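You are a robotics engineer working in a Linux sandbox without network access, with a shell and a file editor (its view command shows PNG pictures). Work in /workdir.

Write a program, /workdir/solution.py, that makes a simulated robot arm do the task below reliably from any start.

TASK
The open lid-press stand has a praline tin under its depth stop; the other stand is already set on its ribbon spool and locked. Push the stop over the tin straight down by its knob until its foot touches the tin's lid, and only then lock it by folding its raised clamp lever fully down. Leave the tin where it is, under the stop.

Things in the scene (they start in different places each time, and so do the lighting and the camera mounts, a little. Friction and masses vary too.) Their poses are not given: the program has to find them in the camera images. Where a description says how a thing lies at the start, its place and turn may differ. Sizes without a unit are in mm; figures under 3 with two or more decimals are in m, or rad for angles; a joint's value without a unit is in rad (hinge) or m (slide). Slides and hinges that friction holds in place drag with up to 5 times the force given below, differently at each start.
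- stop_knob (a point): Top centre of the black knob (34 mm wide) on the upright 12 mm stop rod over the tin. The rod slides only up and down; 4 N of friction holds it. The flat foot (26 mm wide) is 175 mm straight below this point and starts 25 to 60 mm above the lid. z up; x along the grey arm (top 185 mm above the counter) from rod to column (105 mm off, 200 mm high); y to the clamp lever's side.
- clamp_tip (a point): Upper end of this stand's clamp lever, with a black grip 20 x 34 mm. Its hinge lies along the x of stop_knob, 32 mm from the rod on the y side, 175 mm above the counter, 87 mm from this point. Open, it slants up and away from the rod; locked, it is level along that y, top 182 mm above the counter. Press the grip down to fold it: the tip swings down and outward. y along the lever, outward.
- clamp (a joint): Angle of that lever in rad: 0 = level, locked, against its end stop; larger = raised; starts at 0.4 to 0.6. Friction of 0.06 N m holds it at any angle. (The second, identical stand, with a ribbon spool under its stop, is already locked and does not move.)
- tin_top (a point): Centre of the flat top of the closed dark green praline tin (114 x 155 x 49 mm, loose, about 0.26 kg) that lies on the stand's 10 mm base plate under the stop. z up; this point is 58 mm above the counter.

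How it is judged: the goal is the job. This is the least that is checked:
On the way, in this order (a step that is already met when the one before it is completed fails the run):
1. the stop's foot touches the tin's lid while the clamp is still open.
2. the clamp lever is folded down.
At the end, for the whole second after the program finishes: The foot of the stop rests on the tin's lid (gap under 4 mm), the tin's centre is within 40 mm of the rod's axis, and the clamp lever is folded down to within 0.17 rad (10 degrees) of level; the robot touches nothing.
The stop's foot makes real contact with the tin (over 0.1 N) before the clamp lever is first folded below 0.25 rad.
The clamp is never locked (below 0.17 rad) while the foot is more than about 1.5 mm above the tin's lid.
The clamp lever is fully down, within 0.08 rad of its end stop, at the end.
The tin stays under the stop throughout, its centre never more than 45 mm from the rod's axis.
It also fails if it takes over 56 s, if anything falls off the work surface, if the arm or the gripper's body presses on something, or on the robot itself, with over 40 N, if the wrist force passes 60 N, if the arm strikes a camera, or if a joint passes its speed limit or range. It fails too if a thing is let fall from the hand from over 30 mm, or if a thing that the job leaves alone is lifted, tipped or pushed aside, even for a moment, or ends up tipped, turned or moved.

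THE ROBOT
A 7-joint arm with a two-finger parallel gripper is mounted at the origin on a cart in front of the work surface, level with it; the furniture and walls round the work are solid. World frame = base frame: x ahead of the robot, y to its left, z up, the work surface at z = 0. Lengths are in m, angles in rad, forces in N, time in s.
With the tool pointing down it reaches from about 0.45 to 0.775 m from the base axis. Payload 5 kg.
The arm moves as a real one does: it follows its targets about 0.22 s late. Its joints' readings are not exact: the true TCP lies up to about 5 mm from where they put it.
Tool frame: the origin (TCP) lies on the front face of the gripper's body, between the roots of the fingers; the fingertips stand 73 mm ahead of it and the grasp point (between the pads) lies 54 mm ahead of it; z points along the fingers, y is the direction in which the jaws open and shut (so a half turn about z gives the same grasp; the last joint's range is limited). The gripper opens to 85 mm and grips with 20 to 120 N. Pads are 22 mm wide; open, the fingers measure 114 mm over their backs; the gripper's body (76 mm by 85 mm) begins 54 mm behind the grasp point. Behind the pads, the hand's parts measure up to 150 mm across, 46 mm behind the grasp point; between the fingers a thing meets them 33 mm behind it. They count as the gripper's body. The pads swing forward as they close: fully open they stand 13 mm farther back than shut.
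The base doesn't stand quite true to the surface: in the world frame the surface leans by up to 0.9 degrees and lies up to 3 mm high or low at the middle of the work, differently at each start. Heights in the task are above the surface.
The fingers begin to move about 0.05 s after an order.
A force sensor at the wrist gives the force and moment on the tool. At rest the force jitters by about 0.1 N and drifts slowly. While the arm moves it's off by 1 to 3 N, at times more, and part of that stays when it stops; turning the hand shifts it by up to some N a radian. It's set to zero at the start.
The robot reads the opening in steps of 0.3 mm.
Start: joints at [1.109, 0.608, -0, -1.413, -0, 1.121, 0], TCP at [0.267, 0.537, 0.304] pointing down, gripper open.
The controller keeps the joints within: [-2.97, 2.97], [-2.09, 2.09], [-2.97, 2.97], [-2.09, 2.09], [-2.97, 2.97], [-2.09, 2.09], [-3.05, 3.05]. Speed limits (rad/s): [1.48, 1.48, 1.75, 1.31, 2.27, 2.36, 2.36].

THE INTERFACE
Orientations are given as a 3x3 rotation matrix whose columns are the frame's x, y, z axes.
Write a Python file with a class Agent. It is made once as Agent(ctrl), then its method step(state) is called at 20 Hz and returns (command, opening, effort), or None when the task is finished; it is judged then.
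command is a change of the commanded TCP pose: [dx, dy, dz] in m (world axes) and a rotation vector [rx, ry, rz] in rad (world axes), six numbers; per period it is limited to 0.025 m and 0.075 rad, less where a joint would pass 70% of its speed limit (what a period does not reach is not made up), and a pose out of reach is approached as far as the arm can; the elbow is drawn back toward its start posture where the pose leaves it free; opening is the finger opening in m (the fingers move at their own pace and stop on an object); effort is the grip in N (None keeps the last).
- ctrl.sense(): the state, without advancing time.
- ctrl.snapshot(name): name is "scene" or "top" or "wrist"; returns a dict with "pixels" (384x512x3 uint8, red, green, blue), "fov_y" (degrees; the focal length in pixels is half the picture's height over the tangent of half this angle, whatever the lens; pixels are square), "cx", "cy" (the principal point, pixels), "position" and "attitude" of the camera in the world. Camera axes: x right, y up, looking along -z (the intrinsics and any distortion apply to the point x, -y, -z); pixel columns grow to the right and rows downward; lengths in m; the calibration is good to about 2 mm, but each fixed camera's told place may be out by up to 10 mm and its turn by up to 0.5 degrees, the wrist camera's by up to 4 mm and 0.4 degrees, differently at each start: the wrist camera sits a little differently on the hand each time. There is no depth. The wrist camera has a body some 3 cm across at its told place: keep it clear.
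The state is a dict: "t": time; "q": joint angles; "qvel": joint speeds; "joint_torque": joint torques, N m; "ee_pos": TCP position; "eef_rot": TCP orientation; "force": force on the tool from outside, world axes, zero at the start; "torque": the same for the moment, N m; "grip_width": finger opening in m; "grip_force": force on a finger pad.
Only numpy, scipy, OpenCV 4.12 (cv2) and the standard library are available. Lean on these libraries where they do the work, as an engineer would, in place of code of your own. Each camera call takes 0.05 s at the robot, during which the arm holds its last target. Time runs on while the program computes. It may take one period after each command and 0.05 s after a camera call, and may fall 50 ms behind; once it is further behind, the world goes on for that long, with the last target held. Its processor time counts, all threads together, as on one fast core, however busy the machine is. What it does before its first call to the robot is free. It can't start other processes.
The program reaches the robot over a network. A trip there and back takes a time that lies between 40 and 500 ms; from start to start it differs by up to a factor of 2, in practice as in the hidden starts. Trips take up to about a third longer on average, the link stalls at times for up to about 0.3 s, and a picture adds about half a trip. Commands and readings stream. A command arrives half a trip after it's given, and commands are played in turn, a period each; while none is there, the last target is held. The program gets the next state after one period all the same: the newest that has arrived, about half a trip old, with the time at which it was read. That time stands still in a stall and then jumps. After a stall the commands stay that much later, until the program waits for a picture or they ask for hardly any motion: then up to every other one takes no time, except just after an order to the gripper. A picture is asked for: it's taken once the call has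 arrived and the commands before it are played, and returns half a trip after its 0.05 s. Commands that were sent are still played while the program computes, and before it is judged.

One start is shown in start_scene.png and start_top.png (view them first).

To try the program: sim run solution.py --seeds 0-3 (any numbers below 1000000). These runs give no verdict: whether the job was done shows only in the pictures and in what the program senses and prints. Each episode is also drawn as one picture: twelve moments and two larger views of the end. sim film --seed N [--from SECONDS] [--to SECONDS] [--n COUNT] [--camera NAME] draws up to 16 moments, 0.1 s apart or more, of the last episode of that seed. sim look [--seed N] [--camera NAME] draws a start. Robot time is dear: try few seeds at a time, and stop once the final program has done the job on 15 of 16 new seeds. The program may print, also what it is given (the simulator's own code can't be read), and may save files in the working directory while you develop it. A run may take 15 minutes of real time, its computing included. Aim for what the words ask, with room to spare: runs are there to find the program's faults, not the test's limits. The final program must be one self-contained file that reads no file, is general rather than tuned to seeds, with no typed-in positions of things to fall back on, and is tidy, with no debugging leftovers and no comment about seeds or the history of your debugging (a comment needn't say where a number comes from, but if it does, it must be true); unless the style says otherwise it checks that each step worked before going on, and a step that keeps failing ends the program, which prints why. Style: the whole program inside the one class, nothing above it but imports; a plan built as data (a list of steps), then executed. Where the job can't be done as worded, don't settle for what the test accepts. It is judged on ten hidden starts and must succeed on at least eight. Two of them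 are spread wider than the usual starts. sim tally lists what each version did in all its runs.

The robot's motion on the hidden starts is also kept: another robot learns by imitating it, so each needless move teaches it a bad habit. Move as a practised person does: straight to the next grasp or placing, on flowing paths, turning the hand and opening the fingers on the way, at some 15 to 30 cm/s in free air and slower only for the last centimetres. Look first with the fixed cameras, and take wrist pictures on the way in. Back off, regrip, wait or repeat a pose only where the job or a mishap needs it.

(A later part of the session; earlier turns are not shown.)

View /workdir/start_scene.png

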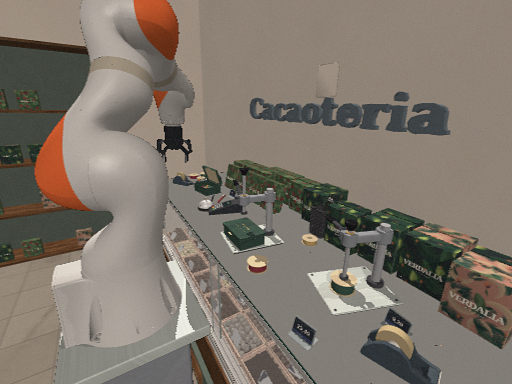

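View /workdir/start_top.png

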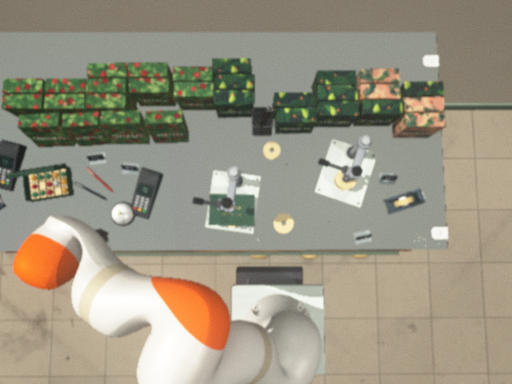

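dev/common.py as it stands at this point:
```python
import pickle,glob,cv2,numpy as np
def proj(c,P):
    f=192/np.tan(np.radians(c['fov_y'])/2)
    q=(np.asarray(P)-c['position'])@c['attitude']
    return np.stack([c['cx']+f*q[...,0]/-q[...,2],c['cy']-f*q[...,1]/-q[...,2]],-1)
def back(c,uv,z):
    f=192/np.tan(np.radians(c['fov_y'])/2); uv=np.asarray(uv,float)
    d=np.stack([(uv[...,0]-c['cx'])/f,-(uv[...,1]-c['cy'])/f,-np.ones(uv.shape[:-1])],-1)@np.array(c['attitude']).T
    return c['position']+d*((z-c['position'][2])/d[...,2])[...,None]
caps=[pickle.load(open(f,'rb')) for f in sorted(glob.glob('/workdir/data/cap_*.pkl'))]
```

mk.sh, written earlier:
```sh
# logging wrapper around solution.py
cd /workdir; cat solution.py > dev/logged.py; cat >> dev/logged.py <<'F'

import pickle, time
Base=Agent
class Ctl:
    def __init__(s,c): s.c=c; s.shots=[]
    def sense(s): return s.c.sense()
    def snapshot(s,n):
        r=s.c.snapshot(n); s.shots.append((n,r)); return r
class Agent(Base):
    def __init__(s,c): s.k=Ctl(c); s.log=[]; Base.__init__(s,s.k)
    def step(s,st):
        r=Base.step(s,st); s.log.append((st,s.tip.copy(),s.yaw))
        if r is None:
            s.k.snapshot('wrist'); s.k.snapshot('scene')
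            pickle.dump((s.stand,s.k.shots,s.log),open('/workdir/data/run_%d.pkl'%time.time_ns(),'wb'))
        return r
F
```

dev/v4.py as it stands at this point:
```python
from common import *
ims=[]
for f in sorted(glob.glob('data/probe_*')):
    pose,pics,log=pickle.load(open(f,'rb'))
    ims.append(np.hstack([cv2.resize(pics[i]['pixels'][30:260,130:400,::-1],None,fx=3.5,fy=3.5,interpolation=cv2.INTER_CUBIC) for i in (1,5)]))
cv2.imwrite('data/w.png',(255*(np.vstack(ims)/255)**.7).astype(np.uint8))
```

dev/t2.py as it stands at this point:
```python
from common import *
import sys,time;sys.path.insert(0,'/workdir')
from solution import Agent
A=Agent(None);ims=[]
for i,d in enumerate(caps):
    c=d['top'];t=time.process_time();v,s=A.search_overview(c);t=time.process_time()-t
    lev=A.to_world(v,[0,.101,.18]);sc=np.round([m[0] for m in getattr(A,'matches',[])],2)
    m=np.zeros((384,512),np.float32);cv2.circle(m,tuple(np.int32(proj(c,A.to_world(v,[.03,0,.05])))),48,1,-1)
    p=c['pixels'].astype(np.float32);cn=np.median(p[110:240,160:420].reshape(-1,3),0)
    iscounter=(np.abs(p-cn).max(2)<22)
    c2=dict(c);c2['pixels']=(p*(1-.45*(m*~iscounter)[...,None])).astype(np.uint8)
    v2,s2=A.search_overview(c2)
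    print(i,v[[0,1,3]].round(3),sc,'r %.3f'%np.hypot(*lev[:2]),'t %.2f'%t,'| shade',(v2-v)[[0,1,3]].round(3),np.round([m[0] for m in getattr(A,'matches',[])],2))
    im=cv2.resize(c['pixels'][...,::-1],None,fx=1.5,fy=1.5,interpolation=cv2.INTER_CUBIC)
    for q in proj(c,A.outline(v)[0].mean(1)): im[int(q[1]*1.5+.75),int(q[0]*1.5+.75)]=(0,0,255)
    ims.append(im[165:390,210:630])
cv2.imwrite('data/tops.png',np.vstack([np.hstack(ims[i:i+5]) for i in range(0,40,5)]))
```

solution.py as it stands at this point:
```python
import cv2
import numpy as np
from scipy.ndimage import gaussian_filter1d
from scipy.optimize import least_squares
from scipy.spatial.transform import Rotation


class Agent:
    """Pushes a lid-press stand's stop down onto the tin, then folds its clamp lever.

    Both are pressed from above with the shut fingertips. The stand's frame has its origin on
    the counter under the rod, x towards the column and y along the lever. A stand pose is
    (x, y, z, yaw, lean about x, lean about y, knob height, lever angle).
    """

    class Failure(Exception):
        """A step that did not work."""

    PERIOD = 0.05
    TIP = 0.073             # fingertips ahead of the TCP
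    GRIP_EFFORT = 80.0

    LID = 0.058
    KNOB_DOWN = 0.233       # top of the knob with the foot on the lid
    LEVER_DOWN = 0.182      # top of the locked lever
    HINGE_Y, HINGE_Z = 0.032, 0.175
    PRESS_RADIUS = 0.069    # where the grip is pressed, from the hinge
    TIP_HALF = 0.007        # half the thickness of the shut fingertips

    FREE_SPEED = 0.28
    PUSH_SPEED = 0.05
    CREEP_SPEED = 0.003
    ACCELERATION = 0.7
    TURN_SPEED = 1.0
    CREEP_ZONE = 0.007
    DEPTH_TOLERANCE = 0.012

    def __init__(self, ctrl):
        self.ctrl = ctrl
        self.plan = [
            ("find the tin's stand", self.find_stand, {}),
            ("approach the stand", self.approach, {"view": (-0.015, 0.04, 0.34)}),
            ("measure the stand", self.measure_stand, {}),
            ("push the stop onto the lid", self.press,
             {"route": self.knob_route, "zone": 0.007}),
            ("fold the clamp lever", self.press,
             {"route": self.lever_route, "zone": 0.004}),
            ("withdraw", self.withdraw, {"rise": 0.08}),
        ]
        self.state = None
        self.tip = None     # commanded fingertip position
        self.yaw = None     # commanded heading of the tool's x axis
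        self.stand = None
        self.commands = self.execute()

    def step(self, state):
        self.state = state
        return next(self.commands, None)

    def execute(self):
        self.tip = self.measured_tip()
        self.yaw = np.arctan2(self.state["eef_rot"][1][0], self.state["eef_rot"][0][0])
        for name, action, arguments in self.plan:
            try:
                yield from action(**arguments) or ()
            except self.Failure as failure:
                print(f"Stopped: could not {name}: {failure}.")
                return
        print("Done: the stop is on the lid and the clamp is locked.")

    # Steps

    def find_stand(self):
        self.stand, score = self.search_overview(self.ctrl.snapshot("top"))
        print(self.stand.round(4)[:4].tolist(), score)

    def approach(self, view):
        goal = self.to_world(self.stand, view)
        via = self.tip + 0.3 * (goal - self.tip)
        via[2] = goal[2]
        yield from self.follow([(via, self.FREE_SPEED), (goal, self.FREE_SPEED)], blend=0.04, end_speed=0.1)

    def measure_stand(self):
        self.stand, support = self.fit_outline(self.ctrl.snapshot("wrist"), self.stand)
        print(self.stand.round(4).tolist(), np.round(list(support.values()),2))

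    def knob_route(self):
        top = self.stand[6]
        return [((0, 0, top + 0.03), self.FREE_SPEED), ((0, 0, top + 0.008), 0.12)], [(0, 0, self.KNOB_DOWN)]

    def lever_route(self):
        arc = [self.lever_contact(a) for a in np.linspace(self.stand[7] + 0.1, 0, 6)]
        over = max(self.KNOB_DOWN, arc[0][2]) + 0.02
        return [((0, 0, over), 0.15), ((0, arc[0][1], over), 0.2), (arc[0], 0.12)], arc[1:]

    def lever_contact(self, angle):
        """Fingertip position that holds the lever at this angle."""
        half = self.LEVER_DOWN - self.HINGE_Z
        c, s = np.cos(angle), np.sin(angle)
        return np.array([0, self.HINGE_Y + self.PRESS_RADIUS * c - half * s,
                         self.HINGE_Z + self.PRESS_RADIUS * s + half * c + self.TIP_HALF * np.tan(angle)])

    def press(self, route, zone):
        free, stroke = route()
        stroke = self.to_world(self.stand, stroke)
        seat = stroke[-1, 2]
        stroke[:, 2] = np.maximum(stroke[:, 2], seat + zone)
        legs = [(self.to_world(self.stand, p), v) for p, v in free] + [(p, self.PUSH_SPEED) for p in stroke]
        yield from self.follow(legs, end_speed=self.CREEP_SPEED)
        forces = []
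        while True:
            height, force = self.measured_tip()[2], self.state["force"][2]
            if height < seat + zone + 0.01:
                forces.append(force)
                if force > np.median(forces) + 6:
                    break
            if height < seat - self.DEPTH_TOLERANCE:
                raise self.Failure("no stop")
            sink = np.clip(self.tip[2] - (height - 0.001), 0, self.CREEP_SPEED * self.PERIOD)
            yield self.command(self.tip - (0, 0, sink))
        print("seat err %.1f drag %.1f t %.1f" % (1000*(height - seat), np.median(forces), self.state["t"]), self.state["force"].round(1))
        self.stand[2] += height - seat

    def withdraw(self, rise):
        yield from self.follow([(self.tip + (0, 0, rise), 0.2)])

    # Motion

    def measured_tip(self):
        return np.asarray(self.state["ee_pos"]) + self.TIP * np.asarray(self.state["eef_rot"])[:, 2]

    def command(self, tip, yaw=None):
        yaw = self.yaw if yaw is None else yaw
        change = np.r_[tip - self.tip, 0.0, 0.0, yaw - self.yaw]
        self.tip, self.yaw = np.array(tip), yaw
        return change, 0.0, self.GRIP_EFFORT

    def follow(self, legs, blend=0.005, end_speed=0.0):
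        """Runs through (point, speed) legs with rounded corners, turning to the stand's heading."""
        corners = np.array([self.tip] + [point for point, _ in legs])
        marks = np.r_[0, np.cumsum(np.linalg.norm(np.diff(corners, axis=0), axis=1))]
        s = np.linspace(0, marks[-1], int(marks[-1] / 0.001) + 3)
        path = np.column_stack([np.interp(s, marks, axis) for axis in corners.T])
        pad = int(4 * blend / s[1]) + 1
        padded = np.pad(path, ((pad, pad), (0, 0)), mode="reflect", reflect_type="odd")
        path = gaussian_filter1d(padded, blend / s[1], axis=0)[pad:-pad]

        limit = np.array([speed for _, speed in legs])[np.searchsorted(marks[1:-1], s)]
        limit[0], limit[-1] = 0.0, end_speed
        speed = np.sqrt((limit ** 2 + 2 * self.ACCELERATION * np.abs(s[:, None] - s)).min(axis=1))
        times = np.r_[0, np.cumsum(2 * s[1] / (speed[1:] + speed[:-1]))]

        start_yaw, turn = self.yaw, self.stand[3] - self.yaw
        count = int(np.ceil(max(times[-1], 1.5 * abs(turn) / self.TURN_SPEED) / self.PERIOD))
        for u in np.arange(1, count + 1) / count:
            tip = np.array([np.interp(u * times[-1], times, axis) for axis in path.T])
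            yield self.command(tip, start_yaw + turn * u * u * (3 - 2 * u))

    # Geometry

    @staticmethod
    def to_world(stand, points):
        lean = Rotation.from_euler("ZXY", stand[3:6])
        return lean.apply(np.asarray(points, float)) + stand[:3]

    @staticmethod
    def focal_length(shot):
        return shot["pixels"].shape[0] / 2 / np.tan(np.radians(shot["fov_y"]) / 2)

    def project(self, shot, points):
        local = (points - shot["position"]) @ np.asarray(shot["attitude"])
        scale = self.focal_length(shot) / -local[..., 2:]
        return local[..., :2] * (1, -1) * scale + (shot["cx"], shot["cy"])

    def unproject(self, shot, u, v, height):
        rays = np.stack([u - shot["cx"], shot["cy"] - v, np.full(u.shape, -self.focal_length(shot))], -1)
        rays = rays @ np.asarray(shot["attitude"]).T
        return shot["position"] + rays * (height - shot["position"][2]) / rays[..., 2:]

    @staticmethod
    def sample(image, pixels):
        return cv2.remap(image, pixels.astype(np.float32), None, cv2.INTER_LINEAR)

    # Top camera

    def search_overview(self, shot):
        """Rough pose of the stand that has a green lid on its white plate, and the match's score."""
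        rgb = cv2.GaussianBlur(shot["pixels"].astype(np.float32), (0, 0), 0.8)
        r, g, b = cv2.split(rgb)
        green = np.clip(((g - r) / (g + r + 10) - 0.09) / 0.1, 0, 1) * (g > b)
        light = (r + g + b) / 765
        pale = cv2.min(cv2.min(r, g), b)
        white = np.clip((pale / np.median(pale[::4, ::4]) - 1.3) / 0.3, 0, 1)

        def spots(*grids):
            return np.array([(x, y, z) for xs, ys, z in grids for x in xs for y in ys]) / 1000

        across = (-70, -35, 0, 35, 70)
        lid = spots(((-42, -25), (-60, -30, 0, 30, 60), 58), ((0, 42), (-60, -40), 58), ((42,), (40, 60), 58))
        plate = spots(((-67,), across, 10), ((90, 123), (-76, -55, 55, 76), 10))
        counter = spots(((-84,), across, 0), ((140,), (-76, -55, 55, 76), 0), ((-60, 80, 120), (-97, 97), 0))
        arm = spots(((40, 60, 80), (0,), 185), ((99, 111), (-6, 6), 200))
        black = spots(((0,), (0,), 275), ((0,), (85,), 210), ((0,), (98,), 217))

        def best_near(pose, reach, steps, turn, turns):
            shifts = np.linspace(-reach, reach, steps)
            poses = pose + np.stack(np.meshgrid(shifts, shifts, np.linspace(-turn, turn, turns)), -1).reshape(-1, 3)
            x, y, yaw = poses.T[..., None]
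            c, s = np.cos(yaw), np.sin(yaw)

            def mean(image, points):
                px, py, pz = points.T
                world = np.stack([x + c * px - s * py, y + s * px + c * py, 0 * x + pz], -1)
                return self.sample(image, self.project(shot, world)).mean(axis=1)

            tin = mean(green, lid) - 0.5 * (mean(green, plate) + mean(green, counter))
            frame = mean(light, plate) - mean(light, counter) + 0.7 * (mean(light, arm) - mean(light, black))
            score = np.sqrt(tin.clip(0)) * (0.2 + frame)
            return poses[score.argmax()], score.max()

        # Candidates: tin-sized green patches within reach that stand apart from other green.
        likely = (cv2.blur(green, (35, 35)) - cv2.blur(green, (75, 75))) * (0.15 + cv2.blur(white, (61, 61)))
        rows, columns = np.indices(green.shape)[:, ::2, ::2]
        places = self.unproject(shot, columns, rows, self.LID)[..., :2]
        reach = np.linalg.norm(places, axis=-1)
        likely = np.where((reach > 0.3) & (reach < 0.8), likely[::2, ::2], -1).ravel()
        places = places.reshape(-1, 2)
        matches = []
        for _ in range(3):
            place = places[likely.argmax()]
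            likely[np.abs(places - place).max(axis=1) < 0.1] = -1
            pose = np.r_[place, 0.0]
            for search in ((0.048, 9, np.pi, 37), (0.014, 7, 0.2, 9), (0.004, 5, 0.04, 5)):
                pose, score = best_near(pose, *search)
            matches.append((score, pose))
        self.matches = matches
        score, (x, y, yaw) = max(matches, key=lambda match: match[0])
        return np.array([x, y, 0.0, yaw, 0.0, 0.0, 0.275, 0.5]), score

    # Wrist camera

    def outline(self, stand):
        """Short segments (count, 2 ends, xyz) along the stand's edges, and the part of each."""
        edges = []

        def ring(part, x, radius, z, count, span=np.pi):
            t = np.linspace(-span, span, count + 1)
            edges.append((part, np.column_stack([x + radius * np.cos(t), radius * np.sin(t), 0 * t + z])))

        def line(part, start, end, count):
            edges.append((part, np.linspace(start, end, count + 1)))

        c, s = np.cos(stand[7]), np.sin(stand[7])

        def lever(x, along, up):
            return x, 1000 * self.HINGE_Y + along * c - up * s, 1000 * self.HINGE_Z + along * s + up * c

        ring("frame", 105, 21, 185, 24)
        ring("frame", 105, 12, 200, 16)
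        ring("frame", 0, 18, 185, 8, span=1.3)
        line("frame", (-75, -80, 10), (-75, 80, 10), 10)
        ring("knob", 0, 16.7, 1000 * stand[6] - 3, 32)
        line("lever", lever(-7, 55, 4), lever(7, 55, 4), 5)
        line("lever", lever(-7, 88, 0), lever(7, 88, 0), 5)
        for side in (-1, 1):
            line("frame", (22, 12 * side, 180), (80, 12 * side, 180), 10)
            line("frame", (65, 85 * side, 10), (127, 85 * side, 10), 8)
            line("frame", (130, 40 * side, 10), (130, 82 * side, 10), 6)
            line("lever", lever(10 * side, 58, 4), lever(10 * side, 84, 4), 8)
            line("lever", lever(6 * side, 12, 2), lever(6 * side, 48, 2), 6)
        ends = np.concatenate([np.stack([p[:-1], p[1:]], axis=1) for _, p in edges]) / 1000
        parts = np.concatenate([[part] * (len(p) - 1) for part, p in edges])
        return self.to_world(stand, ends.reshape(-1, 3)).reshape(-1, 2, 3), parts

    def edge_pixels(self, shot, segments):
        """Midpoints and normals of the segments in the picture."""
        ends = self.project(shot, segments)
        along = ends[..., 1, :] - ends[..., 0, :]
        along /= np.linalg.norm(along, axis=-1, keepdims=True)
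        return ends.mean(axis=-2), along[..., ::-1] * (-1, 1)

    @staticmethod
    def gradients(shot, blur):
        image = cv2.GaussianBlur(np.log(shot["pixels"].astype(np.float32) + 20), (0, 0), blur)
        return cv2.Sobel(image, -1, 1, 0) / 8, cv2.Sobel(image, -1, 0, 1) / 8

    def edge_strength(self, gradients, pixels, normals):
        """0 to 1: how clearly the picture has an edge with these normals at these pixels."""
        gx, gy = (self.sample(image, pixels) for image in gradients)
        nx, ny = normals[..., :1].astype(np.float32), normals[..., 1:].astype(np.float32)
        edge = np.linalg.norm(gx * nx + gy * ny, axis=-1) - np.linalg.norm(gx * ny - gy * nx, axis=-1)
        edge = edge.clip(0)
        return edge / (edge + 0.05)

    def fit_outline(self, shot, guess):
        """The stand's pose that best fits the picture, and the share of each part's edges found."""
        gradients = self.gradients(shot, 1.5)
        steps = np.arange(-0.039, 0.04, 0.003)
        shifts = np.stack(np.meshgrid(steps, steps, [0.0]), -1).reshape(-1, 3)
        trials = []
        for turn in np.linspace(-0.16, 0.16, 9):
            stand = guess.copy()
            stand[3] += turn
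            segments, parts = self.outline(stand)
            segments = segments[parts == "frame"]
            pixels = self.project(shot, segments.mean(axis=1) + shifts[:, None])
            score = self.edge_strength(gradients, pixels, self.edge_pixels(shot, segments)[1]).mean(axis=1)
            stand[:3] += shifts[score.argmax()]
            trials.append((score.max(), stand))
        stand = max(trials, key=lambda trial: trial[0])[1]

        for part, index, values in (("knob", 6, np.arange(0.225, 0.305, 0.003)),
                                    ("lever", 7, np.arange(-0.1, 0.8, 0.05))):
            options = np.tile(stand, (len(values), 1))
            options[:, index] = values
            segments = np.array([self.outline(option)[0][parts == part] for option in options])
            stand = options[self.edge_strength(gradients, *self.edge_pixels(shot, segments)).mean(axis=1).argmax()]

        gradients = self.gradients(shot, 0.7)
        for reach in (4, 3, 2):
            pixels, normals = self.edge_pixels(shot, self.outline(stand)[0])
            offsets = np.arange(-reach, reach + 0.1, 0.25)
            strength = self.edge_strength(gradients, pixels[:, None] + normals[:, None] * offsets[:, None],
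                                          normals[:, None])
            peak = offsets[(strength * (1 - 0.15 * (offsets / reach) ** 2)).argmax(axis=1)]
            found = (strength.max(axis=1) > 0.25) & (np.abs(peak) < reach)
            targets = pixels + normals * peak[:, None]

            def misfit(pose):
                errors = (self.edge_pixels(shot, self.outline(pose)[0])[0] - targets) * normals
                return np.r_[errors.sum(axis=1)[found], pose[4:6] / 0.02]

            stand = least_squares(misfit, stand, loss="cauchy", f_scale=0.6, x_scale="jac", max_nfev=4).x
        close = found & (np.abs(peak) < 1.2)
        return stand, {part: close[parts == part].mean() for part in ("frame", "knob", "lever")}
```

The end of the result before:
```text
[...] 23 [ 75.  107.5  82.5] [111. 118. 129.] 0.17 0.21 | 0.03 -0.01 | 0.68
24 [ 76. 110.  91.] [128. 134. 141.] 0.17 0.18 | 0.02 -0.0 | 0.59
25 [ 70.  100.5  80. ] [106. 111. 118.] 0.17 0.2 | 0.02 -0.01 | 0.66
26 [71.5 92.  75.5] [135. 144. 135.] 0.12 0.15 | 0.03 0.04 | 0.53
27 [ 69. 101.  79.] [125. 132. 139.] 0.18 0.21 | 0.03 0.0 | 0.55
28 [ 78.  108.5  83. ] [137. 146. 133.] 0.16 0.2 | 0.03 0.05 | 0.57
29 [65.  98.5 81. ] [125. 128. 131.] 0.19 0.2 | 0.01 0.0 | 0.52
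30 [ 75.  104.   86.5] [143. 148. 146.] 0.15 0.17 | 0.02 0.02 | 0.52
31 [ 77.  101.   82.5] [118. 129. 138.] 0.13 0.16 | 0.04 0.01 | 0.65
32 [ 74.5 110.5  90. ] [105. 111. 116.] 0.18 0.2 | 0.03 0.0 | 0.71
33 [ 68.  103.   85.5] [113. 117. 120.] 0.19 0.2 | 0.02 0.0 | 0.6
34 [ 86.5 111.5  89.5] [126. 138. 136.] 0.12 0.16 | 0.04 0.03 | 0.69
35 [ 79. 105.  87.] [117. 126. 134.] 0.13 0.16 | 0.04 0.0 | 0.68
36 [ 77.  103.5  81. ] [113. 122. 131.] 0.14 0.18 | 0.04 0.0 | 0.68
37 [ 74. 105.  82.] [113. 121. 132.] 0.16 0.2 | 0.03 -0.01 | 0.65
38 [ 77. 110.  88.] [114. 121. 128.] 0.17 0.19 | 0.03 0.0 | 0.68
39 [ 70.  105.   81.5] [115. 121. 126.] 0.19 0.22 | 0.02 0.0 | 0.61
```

```bash
cd /workdir; python3 - <<'E'
s=open('solution.py').read()
s=s.replace("green = np.clip(((g - r) / (g + r + 10) - 0.09) / 0.1, 0, 1) * (g > b)","green = np.clip(((2 * g - r - b) / (r + g + b + 10) - 0.075) / 0.06, 0, 1) * (g > r)")
s=s.replace("tin = mean(green, lid) - 0.5 * (mean(green, plate) + mean(green, counter))","tin = mean(green, lid) - mean(green, plate) - 0.5 * mean(green, counter)")
s=s.replace("likely = (cv2.blur(green, (35, 35)) - cv2.blur(green, (75, 75))) * (0.15","likely = (cv2.blur(green, (35, 35)) - 1.5 * cv2.blur(green, (75, 75))) * (0.15")
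open('solution.py','w').write(s)
import sys;sys.path.insert(0,'dev')
from common import *
cv2.imwrite('data/w.png',cv2.resize(caps[20]['top']['pixels'][90:260,200:440,::-1],None,fx=5,fy=5,interpolation=cv2.INTER_CUBIC))
E
python3 dev/t2.py
```

View /workdir/data/w.png

```text
0 [ 0.456  0.172 -0.604] [1.02 0.41 0.3 ] r 0.573 t 0.05 | shade [ 0.007 -0.001  0.11 ] [0.41 0.48 0.26]
1 [ 0.461 -0.198  0.399] [0.81 0.37 0.29] r 0.434 t 0.05 | shade [-0.007 -0.002 -0.08 ] [0.43 0.37 0.29]
2 [ 0.446  0.119 -0.454] [0.99 0.43 0.28] r 0.533 t 0.05 | shade [ 0.001 -0.005  0.055] [0.46 0.43 0.28]
3 [ 0.492 -0.141  0.155] [0.94 0.42 0.29] r 0.478 t 0.05 | shade [-0.009 -0.012 -0.025] [0.46 0.41 0.29]
4 [ 0.432 -0.133 -0.195] [1.12 0.35 0.32] r 0.453 t 0.05 | shade [ 0.    -0.004  0.04 ] [0.51 0.35 0.32]
5 [0.434 0.219 0.05 ] [1.2  0.37 0.33] r 0.535 t 0.05 | shade [-0.001  0.     0.   ] [0.55 0.37 0.33]
6 [ 0.546  0.203 -0.379] [0.92 0.3  0.3 ] r 0.655 t 0.05 | shade [-0.004  0.002 -0.05 ] [0.44 0.3  0.3 ]
7 [ 0.463 -0.084  0.175] [1.12 0.41 0.46] r 0.446 t 0.05 | shade [-0.002 -0.001  0.   ] [0.51 0.41 0.33]
8 [ 0.437  0.186 -0.319] [1.16 0.38 0.32] r 0.547 t 0.05 | shade [0.    0.001 0.   ] [0.53 0.38 0.32]
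9 [ 0.459 -0.109  0.03 ] [1.03 0.39 0.47] r 0.457 t 0.05 | shade [-0.007 -0.005 -0.09 ] [0.5  0.39 0.31]
10 [ 0.437  0.279 -0.155] [0.91 0.42 0.29] r 0.590 t 0.05 | shade [0.005 0.003 0.08 ] [0.46 0.42 0.29]
11 [ 0.368  0.207 -0.145] [0.97 0.41 0.29] r 0.491 t 0.05 | shade [0.009 0.    0.14 ] [0.43 0.41 0.29]
12 [ 0.491 -0.227 -0.279] [1.08 0.38 0.32] r 0.535 t 0.05 | shade [ 0.001 -0.     0.01 ] [0.38 0.49 0.32]
13 [ 0.433 -0.172 -0.07 ] [0.95 0.39 0.37] r 0.445 t 0.05 | shade [ 0.003 -0.008 -0.03 ] [0.39 0.43 0.34]
14 [ 0.492 -0.178  0.624] [0.89 0.39 0.28] r 0.444 t 0.05 | shade [ 0.238  0.144 -0.205] [0.39 0.35 0.28]
15 [ 0.519  0.159 -0.105] [1.05 0.34 0.58] r 0.589 t 0.05 | shade [ 0.001 -0.     0.005] [0.48 0.34 0.28]
16 [ 0.491 -0.099 -0.125] [0.94 0.41 0.35] r 0.504 t 0.05 | shade [-0.009 -0.009 -0.05 ] [0.43 0.41 0.25]
17 [ 0.486  0.201 -0.13 ] [0.9  0.38 0.29] r 0.583 t 0.06 | shade [-0.002 -0.004  0.005] [0.44 0.38 0.29]
18 [ 0.537 -0.186  0.02 ] [0.99 0.38 0.28] r 0.542 t 0.05 | shade [0. 0. 0.] [0.43 0.41 0.28]
19 [ 0.438 -0.223 -0.155] [1.1  0.38 0.32] r 0.470 t 0.05 | shade [-0. -0.  0.] [0.38 0.51 0.32]
20 [ 0.497 -0.242 -0.155] [0.74 0.4  0.29] r 0.532 t 0.05 | shade [0.24  0.155 0.554] [0.4  0.38 0.29]
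21 [ 0.555  0.212 -0.628] [0.9  0.33 0.33] r 0.681 t 0.06 | shade [-0.    -0.001  0.01 ] [0.38 0.33 0.33]
22 [0.44  0.225 0.105] [0.91 0.39 0.28] r 0.539 t 0.05 | shade [-0.003  0.    -0.04 ] [0.44 0.39 0.28]
23 [ 0.442 -0.168 -0.05 ] [1.16 0.38 0.45] r 0.452 t 0.05 | shade [0. 0. 0.] [0.53 0.38 0.31]
24 [0.432 0.283 0.1  ] [0.91 0.37 0.28] r 0.570 t 0.05 | shade [0.001 0.011 0.105] [0.42 0.37 0.28]
25 [ 0.478 -0.2    0.349] [0.98 0.37 0.34] r 0.455 t 0.05 | shade [ 0.003 -0.003  0.02 ] [0.37 0.47 0.34]
26 [0.445 0.192 0.03 ] [0.82 0.39 0.28] r 0.530 t 0.06 | shade [ 0.282 -0.267  0.369] [0.37 0.39 0.28]
27 [ 0.511 -0.228  0.175] [0.93 0.4  0.32] r 0.510 t 0.06 | shade [ 0.01  -0.012  0.   ] [0.4  0.42 0.32]
28 [ 0.393  0.203 -0.245] [1.02 0.38 0.3 ] r 0.515 t 0.05 | shade [0.007 0.005 0.05 ] [0.42 0.38 0.3 ]
29 [ 0.471  0.168 -0.225] [1.09 0.38 0.3 ] r 0.560 t 0.05 | shade [-0.    -0.006  0.04 ] [0.48 0.38 0.3 ]
30 [ 0.45   0.281 -0.07 ] [0.83 0.38 0.29] r 0.595 t 0.05 | shade [0.    0.017 0.14 ] [0.43 0.38 0.29]
31 [ 0.511 -0.2    0.125] [0.95 0.37 0.26] r 0.508 t 0.05 | shade [-0.002  0.     0.   ] [0.45 0.36 0.26]
32 [ 0.463 -0.118 -0.419] [1.19 0.34 0.33] r 0.504 t 0.05 | shade [-0.002 -0.001 -0.005] [0.34 0.57 0.33]
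33 [ 0.499 -0.166  0.125] [1.05 0.37 0.46] r 0.491 t 0.05 | shade [ 0.003 -0.009 -0.075] [0.48 0.35 0.32]
34 [ 0.529 -0.233 -0.03 ] [0.86 0.34 0.27] r 0.548 t 0.05 | shade [0.005 0.006 0.08 ] [0.34 0.38 0.27]
35 [0.397 0.248 0.319] [1.01 0.3  0.26] r 0.502 t 0.05 | shade [0.004 0.005 0.1  ] [0.45 0.3  0.26]
36 [ 0.517  0.137 -0.075] [0.97 0.36 0.31] r 0.576 t 0.05 | shade [ 0.     0.001 -0.01 ] [0.44 0.36 0.31]
37 [ 0.515 -0.21  -0.329] [1.09 0.32 0.3 ] r 0.560 t 0.05 | shade [-0.     0.002 -0.02 ] [0.5  0.32 0.3 ]
38 [0.422 0.265 0.299] [1.04 0.33 0.28] r 0.533 t 0.05 | shade [-0.    -0.001  0.   ] [0.47 0.33 0.28]
39 [ 0.505 -0.232  0.419] [0.93 0.41 0.26] r 0.485 t 0.05 | shade [-0.002 -0.004 -0.07 ] [0.41 0.48 0.26]
```

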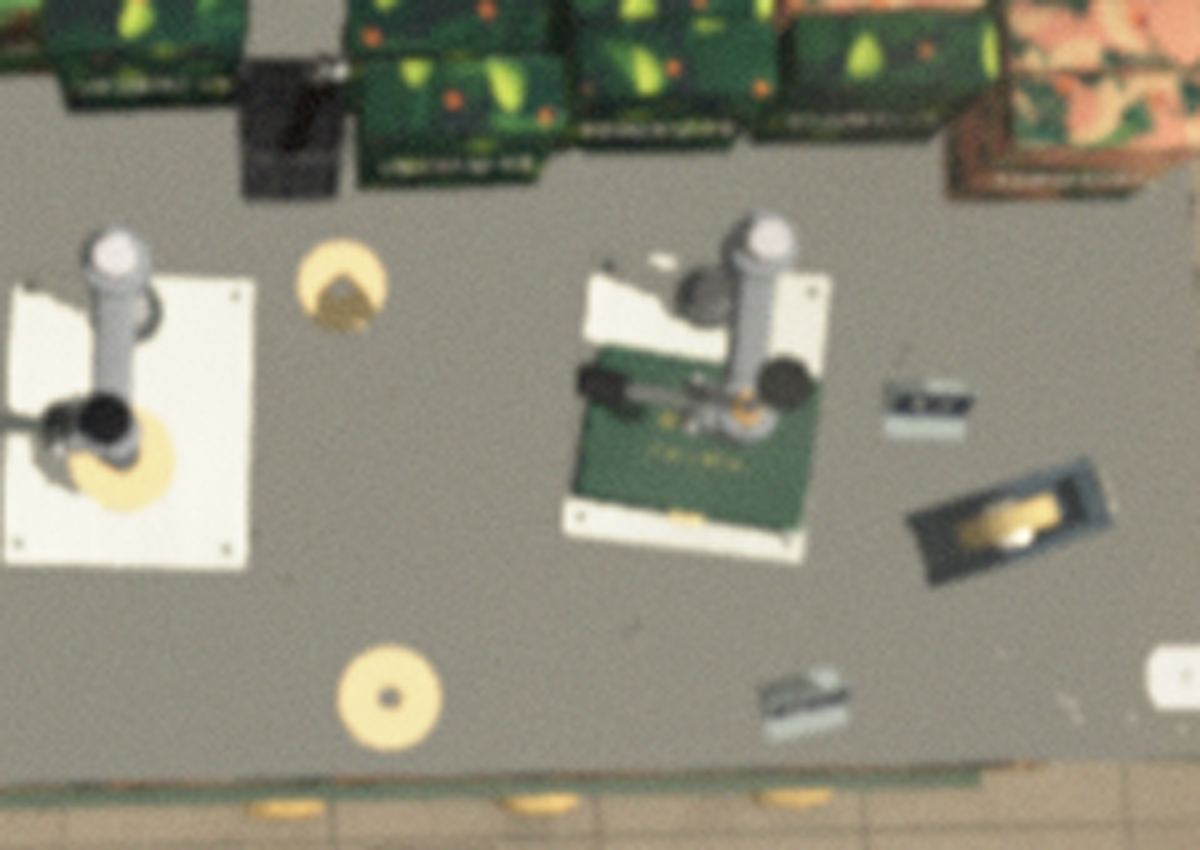

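```bash
cd /workdir; python3 - <<'E'
s=open('solution.py').read()
tail=s[s.index("    # Geometry"):]
head='''import cv2
import numpy as np
from scipy.ndimage import gaussian_filter1d
from scipy.optimize import least_squares
from scipy.spatial.transform import Rotation


class Agent:
    """Pushes a lid-press stand's stop down onto the tin, then folds its clamp lever.

    Both are pressed from above with the shut fingertips. The stand's frame has its origin on
    the counter under the rod, x towards the column and y along the lever. A stand pose is
    (x, y, z, yaw, lean about x, lean about y, knob height, lever angle).
    """

    class Failure(Exception):
        """A step that did not work."""

    PERIOD = 0.05
    ATTEMPTS = 3

    # Robot
    TIP = 0.073             # fingertips ahead of the TCP
    TIP_HALF = 0.007        # half the thickness of the shut fingertips
    GRIP_EFFORT = 80.0
    INNER_REACH = 0.42      # nearer to the base than this, the hand has to tilt

    # Stand
    LID = 0.058
    KNOB_DOWN = 0.233       # top of the knob with the foot on the lid
    LEVER_DOWN = 0.182      # top of the locked lever
    HINGE_Y, HINGE_Z = 0.032, 0.175
    PRESS_RADIUS = 0.069    # where the grip is pressed, from the hinge
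    VIEW = (-0.02, 0.04, 0.34)  # fingertips at the wrist picture

    # Motion
    FREE_SPEED = 0.28
    NEAR_SPEED = 0.15
    PUSH_SPEED = 0.06
    CREEP_SPEED = 0.003
    ACCELERATION = 0.7
    TURN_SPEED = 1.2

    # Feeling for an end stop
    LEAD = 0.0011           # how far the target may run ahead of the measured fingertips
    SEAT_FORCE = 6.0        # rise over the sliding drag that marks the end stop
    MAX_FORCE = 35.0

    def __init__(self, ctrl):
        self.ctrl = ctrl
        # (name, action, its arguments, what to do before trying it again)
        self.plan = [
            ("find the tin's stand", self.find_stand, {}, None),
            ("approach the stand", self.approach, {}, None),
            ("measure the stand", self.measure_stand, {}, self.shift_view),
            ("push the stop onto the lid", self.press,
             {"route": self.knob_route, "margin": 0.007, "tolerance": 0.009}, self.look_again),
            ("fold the clamp lever", self.press,
             {"route": self.lever_route, "margin": 0.0025, "tolerance": 0.004}, self.look_again),
            ("withdraw", self.withdraw, {}, None),
            ("confirm the result", self.inspect, {}, None),
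        ]
        self.state = None
        self.tip = None         # commanded fingertip position
        self.attitude = None    # commanded tool orientation
        self.stand = None
        self.commands = self.execute()

    def step(self, state):
        self.state = state
        return next(self.commands, None)

    def execute(self):
        """Runs the plan. A step that moves the arm yields its commands; the others return None."""
        self.tip = self.measured_tip()
        self.attitude = Rotation.from_matrix(self.state["eef_rot"])
        for name, action, arguments, recover in self.plan:
            for attempt in range(self.ATTEMPTS):
                try:
                    if attempt and recover:
                        yield from recover()
                    yield from action(**arguments) or ()
                    break
                except self.Failure as failure:
                    print(f"Could not {name}: {failure}.")
            else:
                print(f"Stopped after {self.ATTEMPTS} attempts to {name}.")
                return
        print("Done: the stop is on the lid and the clamp is locked.")

    # Steps

    def find_stand(self):
        self.stand, score = self.search_overview(self.ctrl.snapshot("top"))
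        if score < 0.3:
            raise self.Failure("the top camera shows no green tin on a stand")

    def approach(self):
        """Rises above the stands early on the way to the viewing point."""
        goal = self.to_world(self.stand, self.VIEW)
        via = self.tip + 0.3 * (goal - self.tip)
        via[2] = goal[2]
        yield from self.follow([(via, self.FREE_SPEED), (goal, self.FREE_SPEED)], blend=0.04, end_speed=0.1)

    def measure_stand(self):
        self.stand = self.observe()

    def press(self, route, margin, tolerance):
        """Pushes briskly to a margin above the expected end stop, then feels for the stop."""
        way_in, stroke = route()
        stroke = self.to_world(self.stand, stroke)
        expected = stroke[-1, 2]
        stroke[:, 2] = np.maximum(stroke[:, 2], expected + margin)
        legs = [(self.to_world(self.stand, point), speed) for point, speed in way_in]
        yield from self.follow(legs + [(point, self.PUSH_SPEED) for point in stroke], end_speed=self.CREEP_SPEED)
        error = (yield from self.creep(floor=expected - tolerance - 0.001)) - expected
        if abs(error) > tolerance:
            yield from self.withdraw()
            raise self.Failure("it was blocked above its end stop" if error > 0 else "no end stop was felt")
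        self.stand[2] += error

    def withdraw(self):
        yield from self.follow([(self.tip + (0, 0, 0.07), self.FREE_SPEED)])

    def inspect(self):
        knob, angle = self.observe()[6:]
        if knob > self.KNOB_DOWN + 0.01 or angle > 0.12:
            raise self.Failure(f"the knob shows at {1000 * knob:.0f} mm and the lever at {angle:.2f} rad")

    # Recoveries

    def shift_view(self):
        yield from self.follow([(self.tip + (-0.02, -0.02, 0.02), self.NEAR_SPEED)])

    def look_again(self):
        yield from self.approach()
        self.measure_stand()

    # Routes in the stand's frame: (point, speed) legs through the air, then the stroke's points

    def knob_route(self):
        top = self.stand[6]
        way_in = [((0, 0, top + 0.03), self.FREE_SPEED), ((0, 0, top + 0.01), self.NEAR_SPEED)]
        return way_in, [(0, 0, self.KNOB_DOWN)]

    def lever_route(self):
        arc = [self.lever_contact(angle) for angle in np.linspace(max(self.stand[7], 0) + 0.1, 0, 6)]
        over = max(self.KNOB_DOWN, arc[0][2]) + 0.02
        way_in = [((0, 0, over), self.NEAR_SPEED), ((0, arc[0][1], over), self.FREE_SPEED),
                  (arc[0], self.NEAR_SPEED)]
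        return way_in, arc[1:]

    def lever_contact(self, angle):
        """Fingertip position that holds the lever at this angle."""
        half = self.LEVER_DOWN - self.HINGE_Z
        c, s = np.cos(angle), np.sin(angle)
        return (0, self.HINGE_Y + self.PRESS_RADIUS * c - half * s,
                self.HINGE_Z + self.PRESS_RADIUS * s + half * c + self.TIP_HALF * np.tan(angle))

    # Motion

    def measured_tip(self):
        return np.asarray(self.state["ee_pos"]) + self.TIP * np.asarray(self.state["eef_rot"])[:, 2]

    def working_attitude(self):
        """Pointing down with the jaws along the lever, tilted inward if the lever is near the base."""
        grip = self.to_world(self.stand, self.lever_contact(0))
        reach = np.hypot(grip[0], grip[1])
        tilt = np.clip((self.INNER_REACH - reach) / 0.3, 0, 0.25)
        tangent = np.array([-grip[1], grip[0], 0]) / reach
        return Rotation.from_rotvec(tilt * tangent) * Rotation.from_euler("ZX", (self.stand[3], np.pi))

    def command(self, tip, attitude):
        swing = attitude.apply((0, 0, self.TIP)) - self.attitude.apply((0, 0, self.TIP))
        change = np.r_[tip - self.tip - swing, (attitude * self.attitude.inv()).as_rotvec()]
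        self.tip, self.attitude = tip, attitude
        return change, 0.0, self.GRIP_EFFORT

    def follow(self, legs, blend=0.005, end_speed=0.0):
        """Runs through (point, speed) legs with rounded corners, turning the hand on the way."""
        corners = np.array([self.tip] + [point for point, _ in legs])
        marks = np.r_[0, np.cumsum(np.linalg.norm(np.diff(corners, axis=0), axis=1))]
        if marks[-1] < 0.001:
            return
        s = np.linspace(0, marks[-1], int(marks[-1] / 0.001) + 3)
        path = np.column_stack([np.interp(s, marks, axis) for axis in corners.T])
        pad = int(4 * blend / s[1]) + 1
        padded = np.pad(path, ((pad, pad), (0, 0)), mode="reflect", reflect_type="odd")
        path = gaussian_filter1d(padded, blend / s[1], axis=0)[pad:-pad]

        limit = np.array([speed for _, speed in legs])[np.searchsorted(marks[1:-1], s)]
        limit[0], limit[-1] = 0.0, end_speed
        speed = np.sqrt((limit ** 2 + 2 * self.ACCELERATION * np.abs(s[:, None] - s)).min(axis=1))
        times = np.r_[0, np.cumsum(2 * s[1] / (speed[1:] + speed[:-1]))]

        start = self.attitude
        turn = (self.working_attitude() * start.inv()).as_rotvec()
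        turn_time = 1.5 * np.linalg.norm(turn) / self.TURN_SPEED
        duration = max(times[-1], turn_time)
        count = int(np.ceil(duration / self.PERIOD))
        for u in np.arange(1, count + 1) / count:
            tip = np.array([np.interp(u * times[-1], times, axis) for axis in path.T])
            w = min(u * duration / max(turn_time, 0.5 * duration), 1.0)
            yield self.command(tip, Rotation.from_rotvec(turn * w * w * (3 - 2 * w)) * start)

    def creep(self, floor):
        """Sinks until the force steps up or the floor is passed; returns the height reached.

        The arm is stiff and its readings are late, so the target stays within a short lead of
        the measured height, which bounds the force however long the link takes. The lead grows
        only while heavy drag keeps the fingertips from advancing.
        """
        start, lead = self.tip[2], self.LEAD
        heights, forces = [], []
        while True:
            height, force = self.measured_tip()[2], self.state["force"][2]
            if height < start + 0.01:
                heights.append(height)
                forces.append(force)
                if force > min(np.median(forces) + self.SEAT_FORCE, self.MAX_FORCE) or height < floor:
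                    return height
                if len(heights) > 20 and heights[-21] - height < 0.0008:
                    lead += 0.00001
            if self.tip[2] < floor - 0.005 or force > 1.5 * self.MAX_FORCE:
                return height
            sink = np.clip(self.tip[2] - (height - lead), 0, self.CREEP_SPEED * self.PERIOD)
            yield self.command(self.tip - (0, 0, sink), self.attitude)

'''
s=head+tail
s=s.replace("        self.matches = matches\n","")
s=s.replace("""        green = np.clip(((2 * g - r - b) / (r + g + b + 10) - 0.075) / 0.06, 0, 1) * (g > r)
""","""        chroma = (2 * g - r - b) / (r + g + b + 10)
        green = np.clip(np.minimum(chroma - 0.075, 0.42 - chroma) / 0.06, 0, 1) * (g > r)
""")
s=s.replace('''    # Wrist camera

''','''    # Wrist camera

    def observe(self):
        """The stand's pose from a wrist picture, set upright about the knob's lowest place."""
        stand, support = self.fit_outline(self.ctrl.snapshot("wrist"), self.stand)
        for part, share in support.items():
            if share < 0.45:
                raise self.Failure(f"the wrist camera does not show the stand's {part} clearly")
        pivot = (0, 0, self.KNOB_DOWN)
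        stand[:3] = self.to_world(stand, pivot) - pivot
        stand[4:6] = 0.0
        return stand

''')
s=s.replace("steps = np.arange(-0.039, 0.04, 0.003)","steps = np.linspace(-0.042, 0.042, 29)").replace("np.linspace(-0.16, 0.16, 9)","np.linspace(-0.2, 0.2, 11)")
s=s.replace('''        def spots(*grids):
''','''        def spots(*grids):
            """Points in the stand's frame from grids (xs, ys, z) in mm."""
''').replace('''        edges = []

''','''        edges = []  # (part, polyline in mm)

''')
s=s.replace('''        gradients = self.gradients(shot, 1.5)
''','''        # Search for the frame's place and turn.
        gradients = self.gradients(shot, 1.5)
''').replace('''        for part, index, values in''','''        # Search for the knob's height and the lever's angle.
        for part, index, values in''').replace('''        gradients = self.gradients(shot, 0.7)
''','''        # Refine everything against the nearest edges.
        gradients = self.gradients(shot, 0.7)
''')
open('solution.py','w').write(s)
E
sed -i "s/sc=np.round(\[m\[0\] for m in getattr(A,'matches',\[\])\],2)/sc=round(s,2)/; s/np.round(\[m\[0\] for m in getattr(A,'matches',\[\])\],2))/round(s2,2))/" dev/t2.py; python3 dev/t2.py
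sed -i 's/s.tip.copy(),s.yaw/s.tip.copy(),0/; s/            s.k.snapshot(.wrist.); s.k.snapshot(.scene.)/            s.k.shots.append(None)/' dev/mk.sh; sh dev/mk.sh; tail -15 dev/logged.py
```

```text
0 [ 0.456  0.172 -0.604] 1.02 r 0.573 t 0.06 | shade [ 0.007 -0.001  0.11 ] 0.48
1 [ 0.461 -0.198  0.399] 0.81 r 0.434 t 0.06 | shade [-0.007 -0.002 -0.08 ] 0.43
2 [ 0.446  0.119 -0.454] 0.99 r 0.533 t 0.05 | shade [ 0.001 -0.005  0.055] 0.46
3 [ 0.492 -0.141  0.155] 0.94 r 0.478 t 0.05 | shade [-0.009 -0.012 -0.025] 0.46
4 [ 0.432 -0.133 -0.195] 1.12 r 0.453 t 0.06 | shade [ 0.    -0.004  0.04 ] 0.51
5 [0.434 0.219 0.05 ] 1.2 r 0.535 t 0.06 | shade [-0.001  0.     0.   ] 0.55
6 [ 0.546  0.203 -0.379] 0.92 r 0.655 t 0.05 | shade [-0.004  0.002 -0.05 ] 0.44
7 [ 0.463 -0.084  0.175] 1.12 r 0.446 t 0.06 | shade [-0.002 -0.001  0.   ] 0.51
8 [ 0.437  0.186 -0.319] 1.16 r 0.547 t 0.06 | shade [0.    0.001 0.   ] 0.53
9 [ 0.459 -0.109  0.03 ] 1.03 r 0.457 t 0.06 | shade [-0.007 -0.005 -0.09 ] 0.5
10 [ 0.437  0.279 -0.155] 0.91 r 0.590 t 0.05 | shade [0.005 0.003 0.08 ] 0.46
11 [ 0.368  0.207 -0.145] 0.97 r 0.491 t 0.06 | shade [0.009 0.    0.14 ] 0.43
12 [ 0.491 -0.227 -0.279] 1.08 r 0.535 t 0.06 | shade [ 0.001 -0.     0.01 ] 0.49
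13 [ 0.433 -0.172 -0.07 ] 0.95 r 0.445 t 0.05 | shade [ 0.003 -0.008 -0.03 ] 0.43
14 [ 0.492 -0.178  0.624] 0.89 r 0.444 t 0.06 | shade [ 0.238  0.144 -0.205] 0.39
15 [ 0.519  0.159 -0.105] 1.05 r 0.589 t 0.05 | shade [ 0.001 -0.     0.005] 0.48
16 [ 0.491 -0.099 -0.125] 0.94 r 0.504 t 0.05 | shade [-0.009 -0.009 -0.05 ] 0.43
17 [ 0.486  0.201 -0.13 ] 0.9 r 0.583 t 0.05 | shade [-0.002 -0.004  0.005] 0.44
18 [ 0.537 -0.186  0.02 ] 0.99 r 0.542 t 0.06 | shade [0. 0. 0.] 0.43
19 [ 0.438 -0.223 -0.155] 1.1 r 0.470 t 0.06 | shade [-0. -0.  0.] 0.51
20 [ 0.497 -0.242 -0.155] 0.74 r 0.532 t 0.05 | shade [0.24  0.155 0.554] 0.4
21 [ 0.555  0.212 -0.628] 0.9 r 0.681 t 0.06 | shade [-0.    -0.001  0.01 ] 0.38
22 [0.44  0.225 0.105] 0.91 r 0.539 t 0.05 | shade [-0.003  0.    -0.04 ] 0.44
23 [ 0.442 -0.168 -0.05 ] 1.16 r 0.452 t 0.05 | shade [0. 0. 0.] 0.53
24 [0.432 0.283 0.1  ] 0.91 r 0.570 t 0.05 | shade [0.001 0.011 0.105] 0.42
25 [ 0.478 -0.2    0.349] 0.98 r 0.455 t 0.05 | shade [ 0.003 -0.003  0.02 ] 0.47
26 [0.445 0.192 0.03 ] 0.82 r 0.530 t 0.06 | shade [ 0.282 -0.267  0.369] 0.39
27 [ 0.511 -0.228  0.175] 0.93 r 0.510 t 0.05 | shade [ 0.01  -0.012  0.   ] 0.42
28 [ 0.393  0.203 -0.245] 1.02 r 0.515 t 0.06 | shade [0.007 0.005 0.05 ] 0.42
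29 [ 0.471  0.168 -0.225] 1.09 r 0.560 t 0.05 | shade [-0.    -0.006  0.04 ] 0.48
30 [ 0.45   0.281 -0.07 ] 0.83 r 0.595 t 0.05 | shade [0.    0.017 0.14 ] 0.43
31 [ 0.511 -0.2    0.125] 0.95 r 0.508 t 0.06 | shade [-0.002  0.     0.   ] 0.45
32 [ 0.463 -0.118 -0.419] 1.19 r 0.504 t 0.06 | shade [-0.002 -0.001 -0.005] 0.57
33 [ 0.499 -0.166  0.125] 1.05 r 0.491 t 0.06 | shade [ 0.003 -0.009 -0.075] 0.48
34 [ 0.529 -0.233 -0.03 ] 0.86 r 0.548 t 0.06 | shade [0.005 0.006 0.08 ] 0.38
35 [0.397 0.248 0.319] 1.01 r 0.502 t 0.06 | shade [0.004 0.005 0.1  ] 0.45
36 [ 0.517  0.137 -0.075] 0.97 r 0.576 t 0.06 | shade [ 0.     0.001 -0.01 ] 0.44
37 [ 0.515 -0.21  -0.329] 1.09 r 0.560 t 0.06 | shade [-0.     0.002 -0.02 ] 0.5
38 [0.422 0.265 0.299] 1.04 r 0.533 t 0.06 | shade [-0.    -0.001  0.   ] 0.47
39 [ 0.505 -0.232  0.419] 0.93 r 0.485 t 0.05 | shade [-0.002 -0.004 -0.07 ] 0.48
Base=Agent
class Ctl:
    def __init__(s,c): s.c=c; s.shots=[]
    def sense(s): return s.c.sense()
    def snapshot(s,n):
        r=s.c.snapshot(n); s.shots.append((n,r)); return r
class Agent(Base):
    def __init__(s,c): s.k=Ctl(c); s.log=[]; s.id=time.time_ns(); s.f=open('/workdir/data/log_%d.txt'%s.id,'w',buffering=1); Base.__init__(s,s.k)
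    def step(s,st):
        r=Base.step(s,st); s.log.append((st,s.tip.copy(),0))
        s.f.write('%.3f '%st['t']+' '.join('%.1f'%x for x in np.r_[s.tip*1e3,s.measured_tip()*1e3,st['force'],st['grip_width']*1e3])+'\n')
        if r is None:
            s.k.shots.append(None)
            pickle.dump((s.stand,s.k.shots,s.log),open('/workdir/data/run_%d.pkl'%s.id,'wb'))
        return r
```

```bash
cd /workdir; python3 - <<'E'
s=open('solution.py').read()
s=s.replace("""        chroma = (2 * g - r - b) / (r + g + b + 10)
        green = np.clip(np.minimum(chroma - 0.075, 0.42 - chroma) / 0.06, 0, 1) * (g > r)
""","""        green = np.clip(((2 * g - r - b) / (r + g + b + 10) - 0.075) / 0.06, 0, 1) * (g > r)
""")
s=s.replace("tin = mean(green, lid) - mean(green, plate) - 0.5 * mean(green, counter)","tin = mean(green, lid) - 2 * mean(green, plate) - mean(green, counter)")
a=s.index("        start, lead = self.tip[2]");b=s.index("    # Geometry")
s=s[:a]+'''        start, lead = self.tip[2], self.LEAD
        heights, forces = [], []
        for _ in range(round(self.CREEP_TIME / self.PERIOD)):
            height, force = self.measured_tip()[2], self.state["force"][2]
            if height < floor:
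                break
            if force > self.MAX_FORCE:
                return height
            if height < start + 0.01:
                heights.append(height)
                forces.append(force)
                if force > np.median(forces) + self.SEAT_FORCE:
                    return height
                if len(heights) > 20 and heights[-21] - height < 0.0008:
                    lead += 0.00001
            sink = np.clip(self.tip[2] - (height - lead), 0, self.CREEP_SPEED * self.PERIOD)
            yield self.command(self.tip - (0, 0, sink), self.attitude)
        return None

'''+s[b:]
s=s.replace('"""Sinks until the force steps up or the floor is passed; returns the height reached.','"""Sinks until the force steps up and returns that height; None if it does not above the floor.')
s=s.replace("    MAX_FORCE = 35.0\n","    MAX_FORCE = 35.0\n    CREEP_TIME = 20.0\n")
a=s.index("        error = (yield from");b=s.index("    def withdraw")
s=s[:a]+'''        seat = yield from self.creep(floor=expected - tolerance)
        if seat is None or seat > expected + tolerance:
            yield from self.withdraw()
            raise self.Failure("no end stop was felt" if seat is None else "it was blocked above its end stop")
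        self.stand[2] += seat - expected

'''+s[b:]
open('solution.py','w').write(s)
E
python3 dev/t2.py | awk '{print}' | cut -c1-100 | sed -n '2p;15p;21p;27p;31p'; python3 dev/t2.py | grep -cE "shade \[ ?0\.[1-9]"
cat > dev/mock.py <<'E'
import sys;sys.path.insert(0,'/workdir')
import numpy as np
from solution import Agent,Rotation
rng=np.random.default_rng(0)
def run(k,drag,trip,err,stall):
    A=Agent(None);A.attitude=Rotation.from_euler('X',np.pi);A.stand=np.array([.5,0,0,0,0,0,.26,.5]);A.tip=np.array([.5,0,.3])
    def g():
        yield from A.press(A.knob_route,.007,.009); A.ok=1
        yield from A.withdraw()
    g=g();seat=.233+err;a=b=tgt=.3;knob=.26+err;H=[];Q=[];peak=0;done=None;nxt=0;ts=rng.uniform(1,6);seen=0
    kc=1/(1/k+1/250e3)
    for i in range(3000):
        t=i*.01;stalled=stall and (t-ts)%2.5<.3
        if Q and Q[0][0]<=t and t>=nxt-1e-9 and not stalled: tgt=Q.pop(0)[1];nxt=t+.05
        a+=(tgt-a)*.01/.11;b+=(a-b)*.01/.11
        knob=max(seat,min(knob,b+drag/kc));F=max(0,(knob-b)*kc);peak=max(peak,F);H.append((b+F/k,F))
        if i%5==0:
            if not stalled: seen=max(0,i-int(trip*50))
            z,f=H[seen];A.state=dict(ee_pos=np.array([.5,0,z+.073]),eef_rot=np.diag([1,-1,-1.]),force=np.array([0,0,f+rng.normal()*.15]))
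            if next(g,None) is None:
                done=done or t
                if t>done+1.5:break
            else: Q.append((t+trip/2,A.tip[2]))
    return peak,done,knob<=seat+1e-6
for k in (22e3,43e3):
  for drag in (3,20):
    for trip in (.1,.3,.65):
        r=np.array([run(k,drag,trip,e,s) for e in np.linspace(-.004,.006,6) for s in (0,1,1)])
        print(k,drag,trip,'peak med %.0f max %.0f  time med %.1f max %.1f'%(np.median(r[:,0]),r[:,0].max(),np.median(r[:,1]),r[:,1].max()),r[:,2].all())
E
python3 dev/mock.py
```

```text
1 [ 0.461 -0.198  0.399] 0.79 r 0.434 t 0.05 | shade [-0.005 -0.004 -0.03 ] 0.41
14 [ 0.492 -0.178  0.624] 0.89 r 0.444 t 0.05 | shade [-0.007  0.015 -0.005] 0.39
20 [ 0.497 -0.242 -0.155] 0.74 r 0.532 t 0.05 | shade [0.239 0.155 0.578] 0.4
26 [0.445 0.192 0.03 ] 0.82 r 0.530 t 0.05 | shade [ 0.284 -0.268  0.369] 0.38
30 [ 0.45   0.281 -0.07 ] 0.83 r 0.595 t 0.05 | shade [0.    0.017 0.14 ] 0.43
2
22000.0 3 0.1 peak med 22 max 42  time med 5.6 max 16.1 True
22000.0 3 0.3 peak med 23 max 46  time med 7.8 max 17.2 True
22000.0 3 0.65 peak med 32 max 49  time med 10.4 max 18.7 True
22000.0 20 0.1 peak med 45 max 65  time med 11.6 max 20.7 True
Traceback (most recent call last):
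  File "/workdir/dev/mock.py", line 28, in <module>
    r=np.array([run(k,drag,trip,e,s) for e in np.linspace(-.004,.006,6) for s in (0,1,1)])
                ~~~^^^^^^^^^^^^^^^^^
  File "/workdir/dev/mock.py", line 20, in run
    if next(g,None) is None:
       ~~~~^^^^^^^^
  File "/workdir/dev/mock.py", line 8, in g
    yield from A.press(A.knob_route,.007,.009); A.ok=1
    ^^^^^^^^^^^^^^^^^^^^^^^^^^^^^^^^^^^^^^^^^^
  File "/workdir/solution.py", line 120, in press
    raise self.Failure("no end stop was felt" if seat is None else "it was blocked above its end stop")
solution.Agent.Failure: no end stop was felt
```

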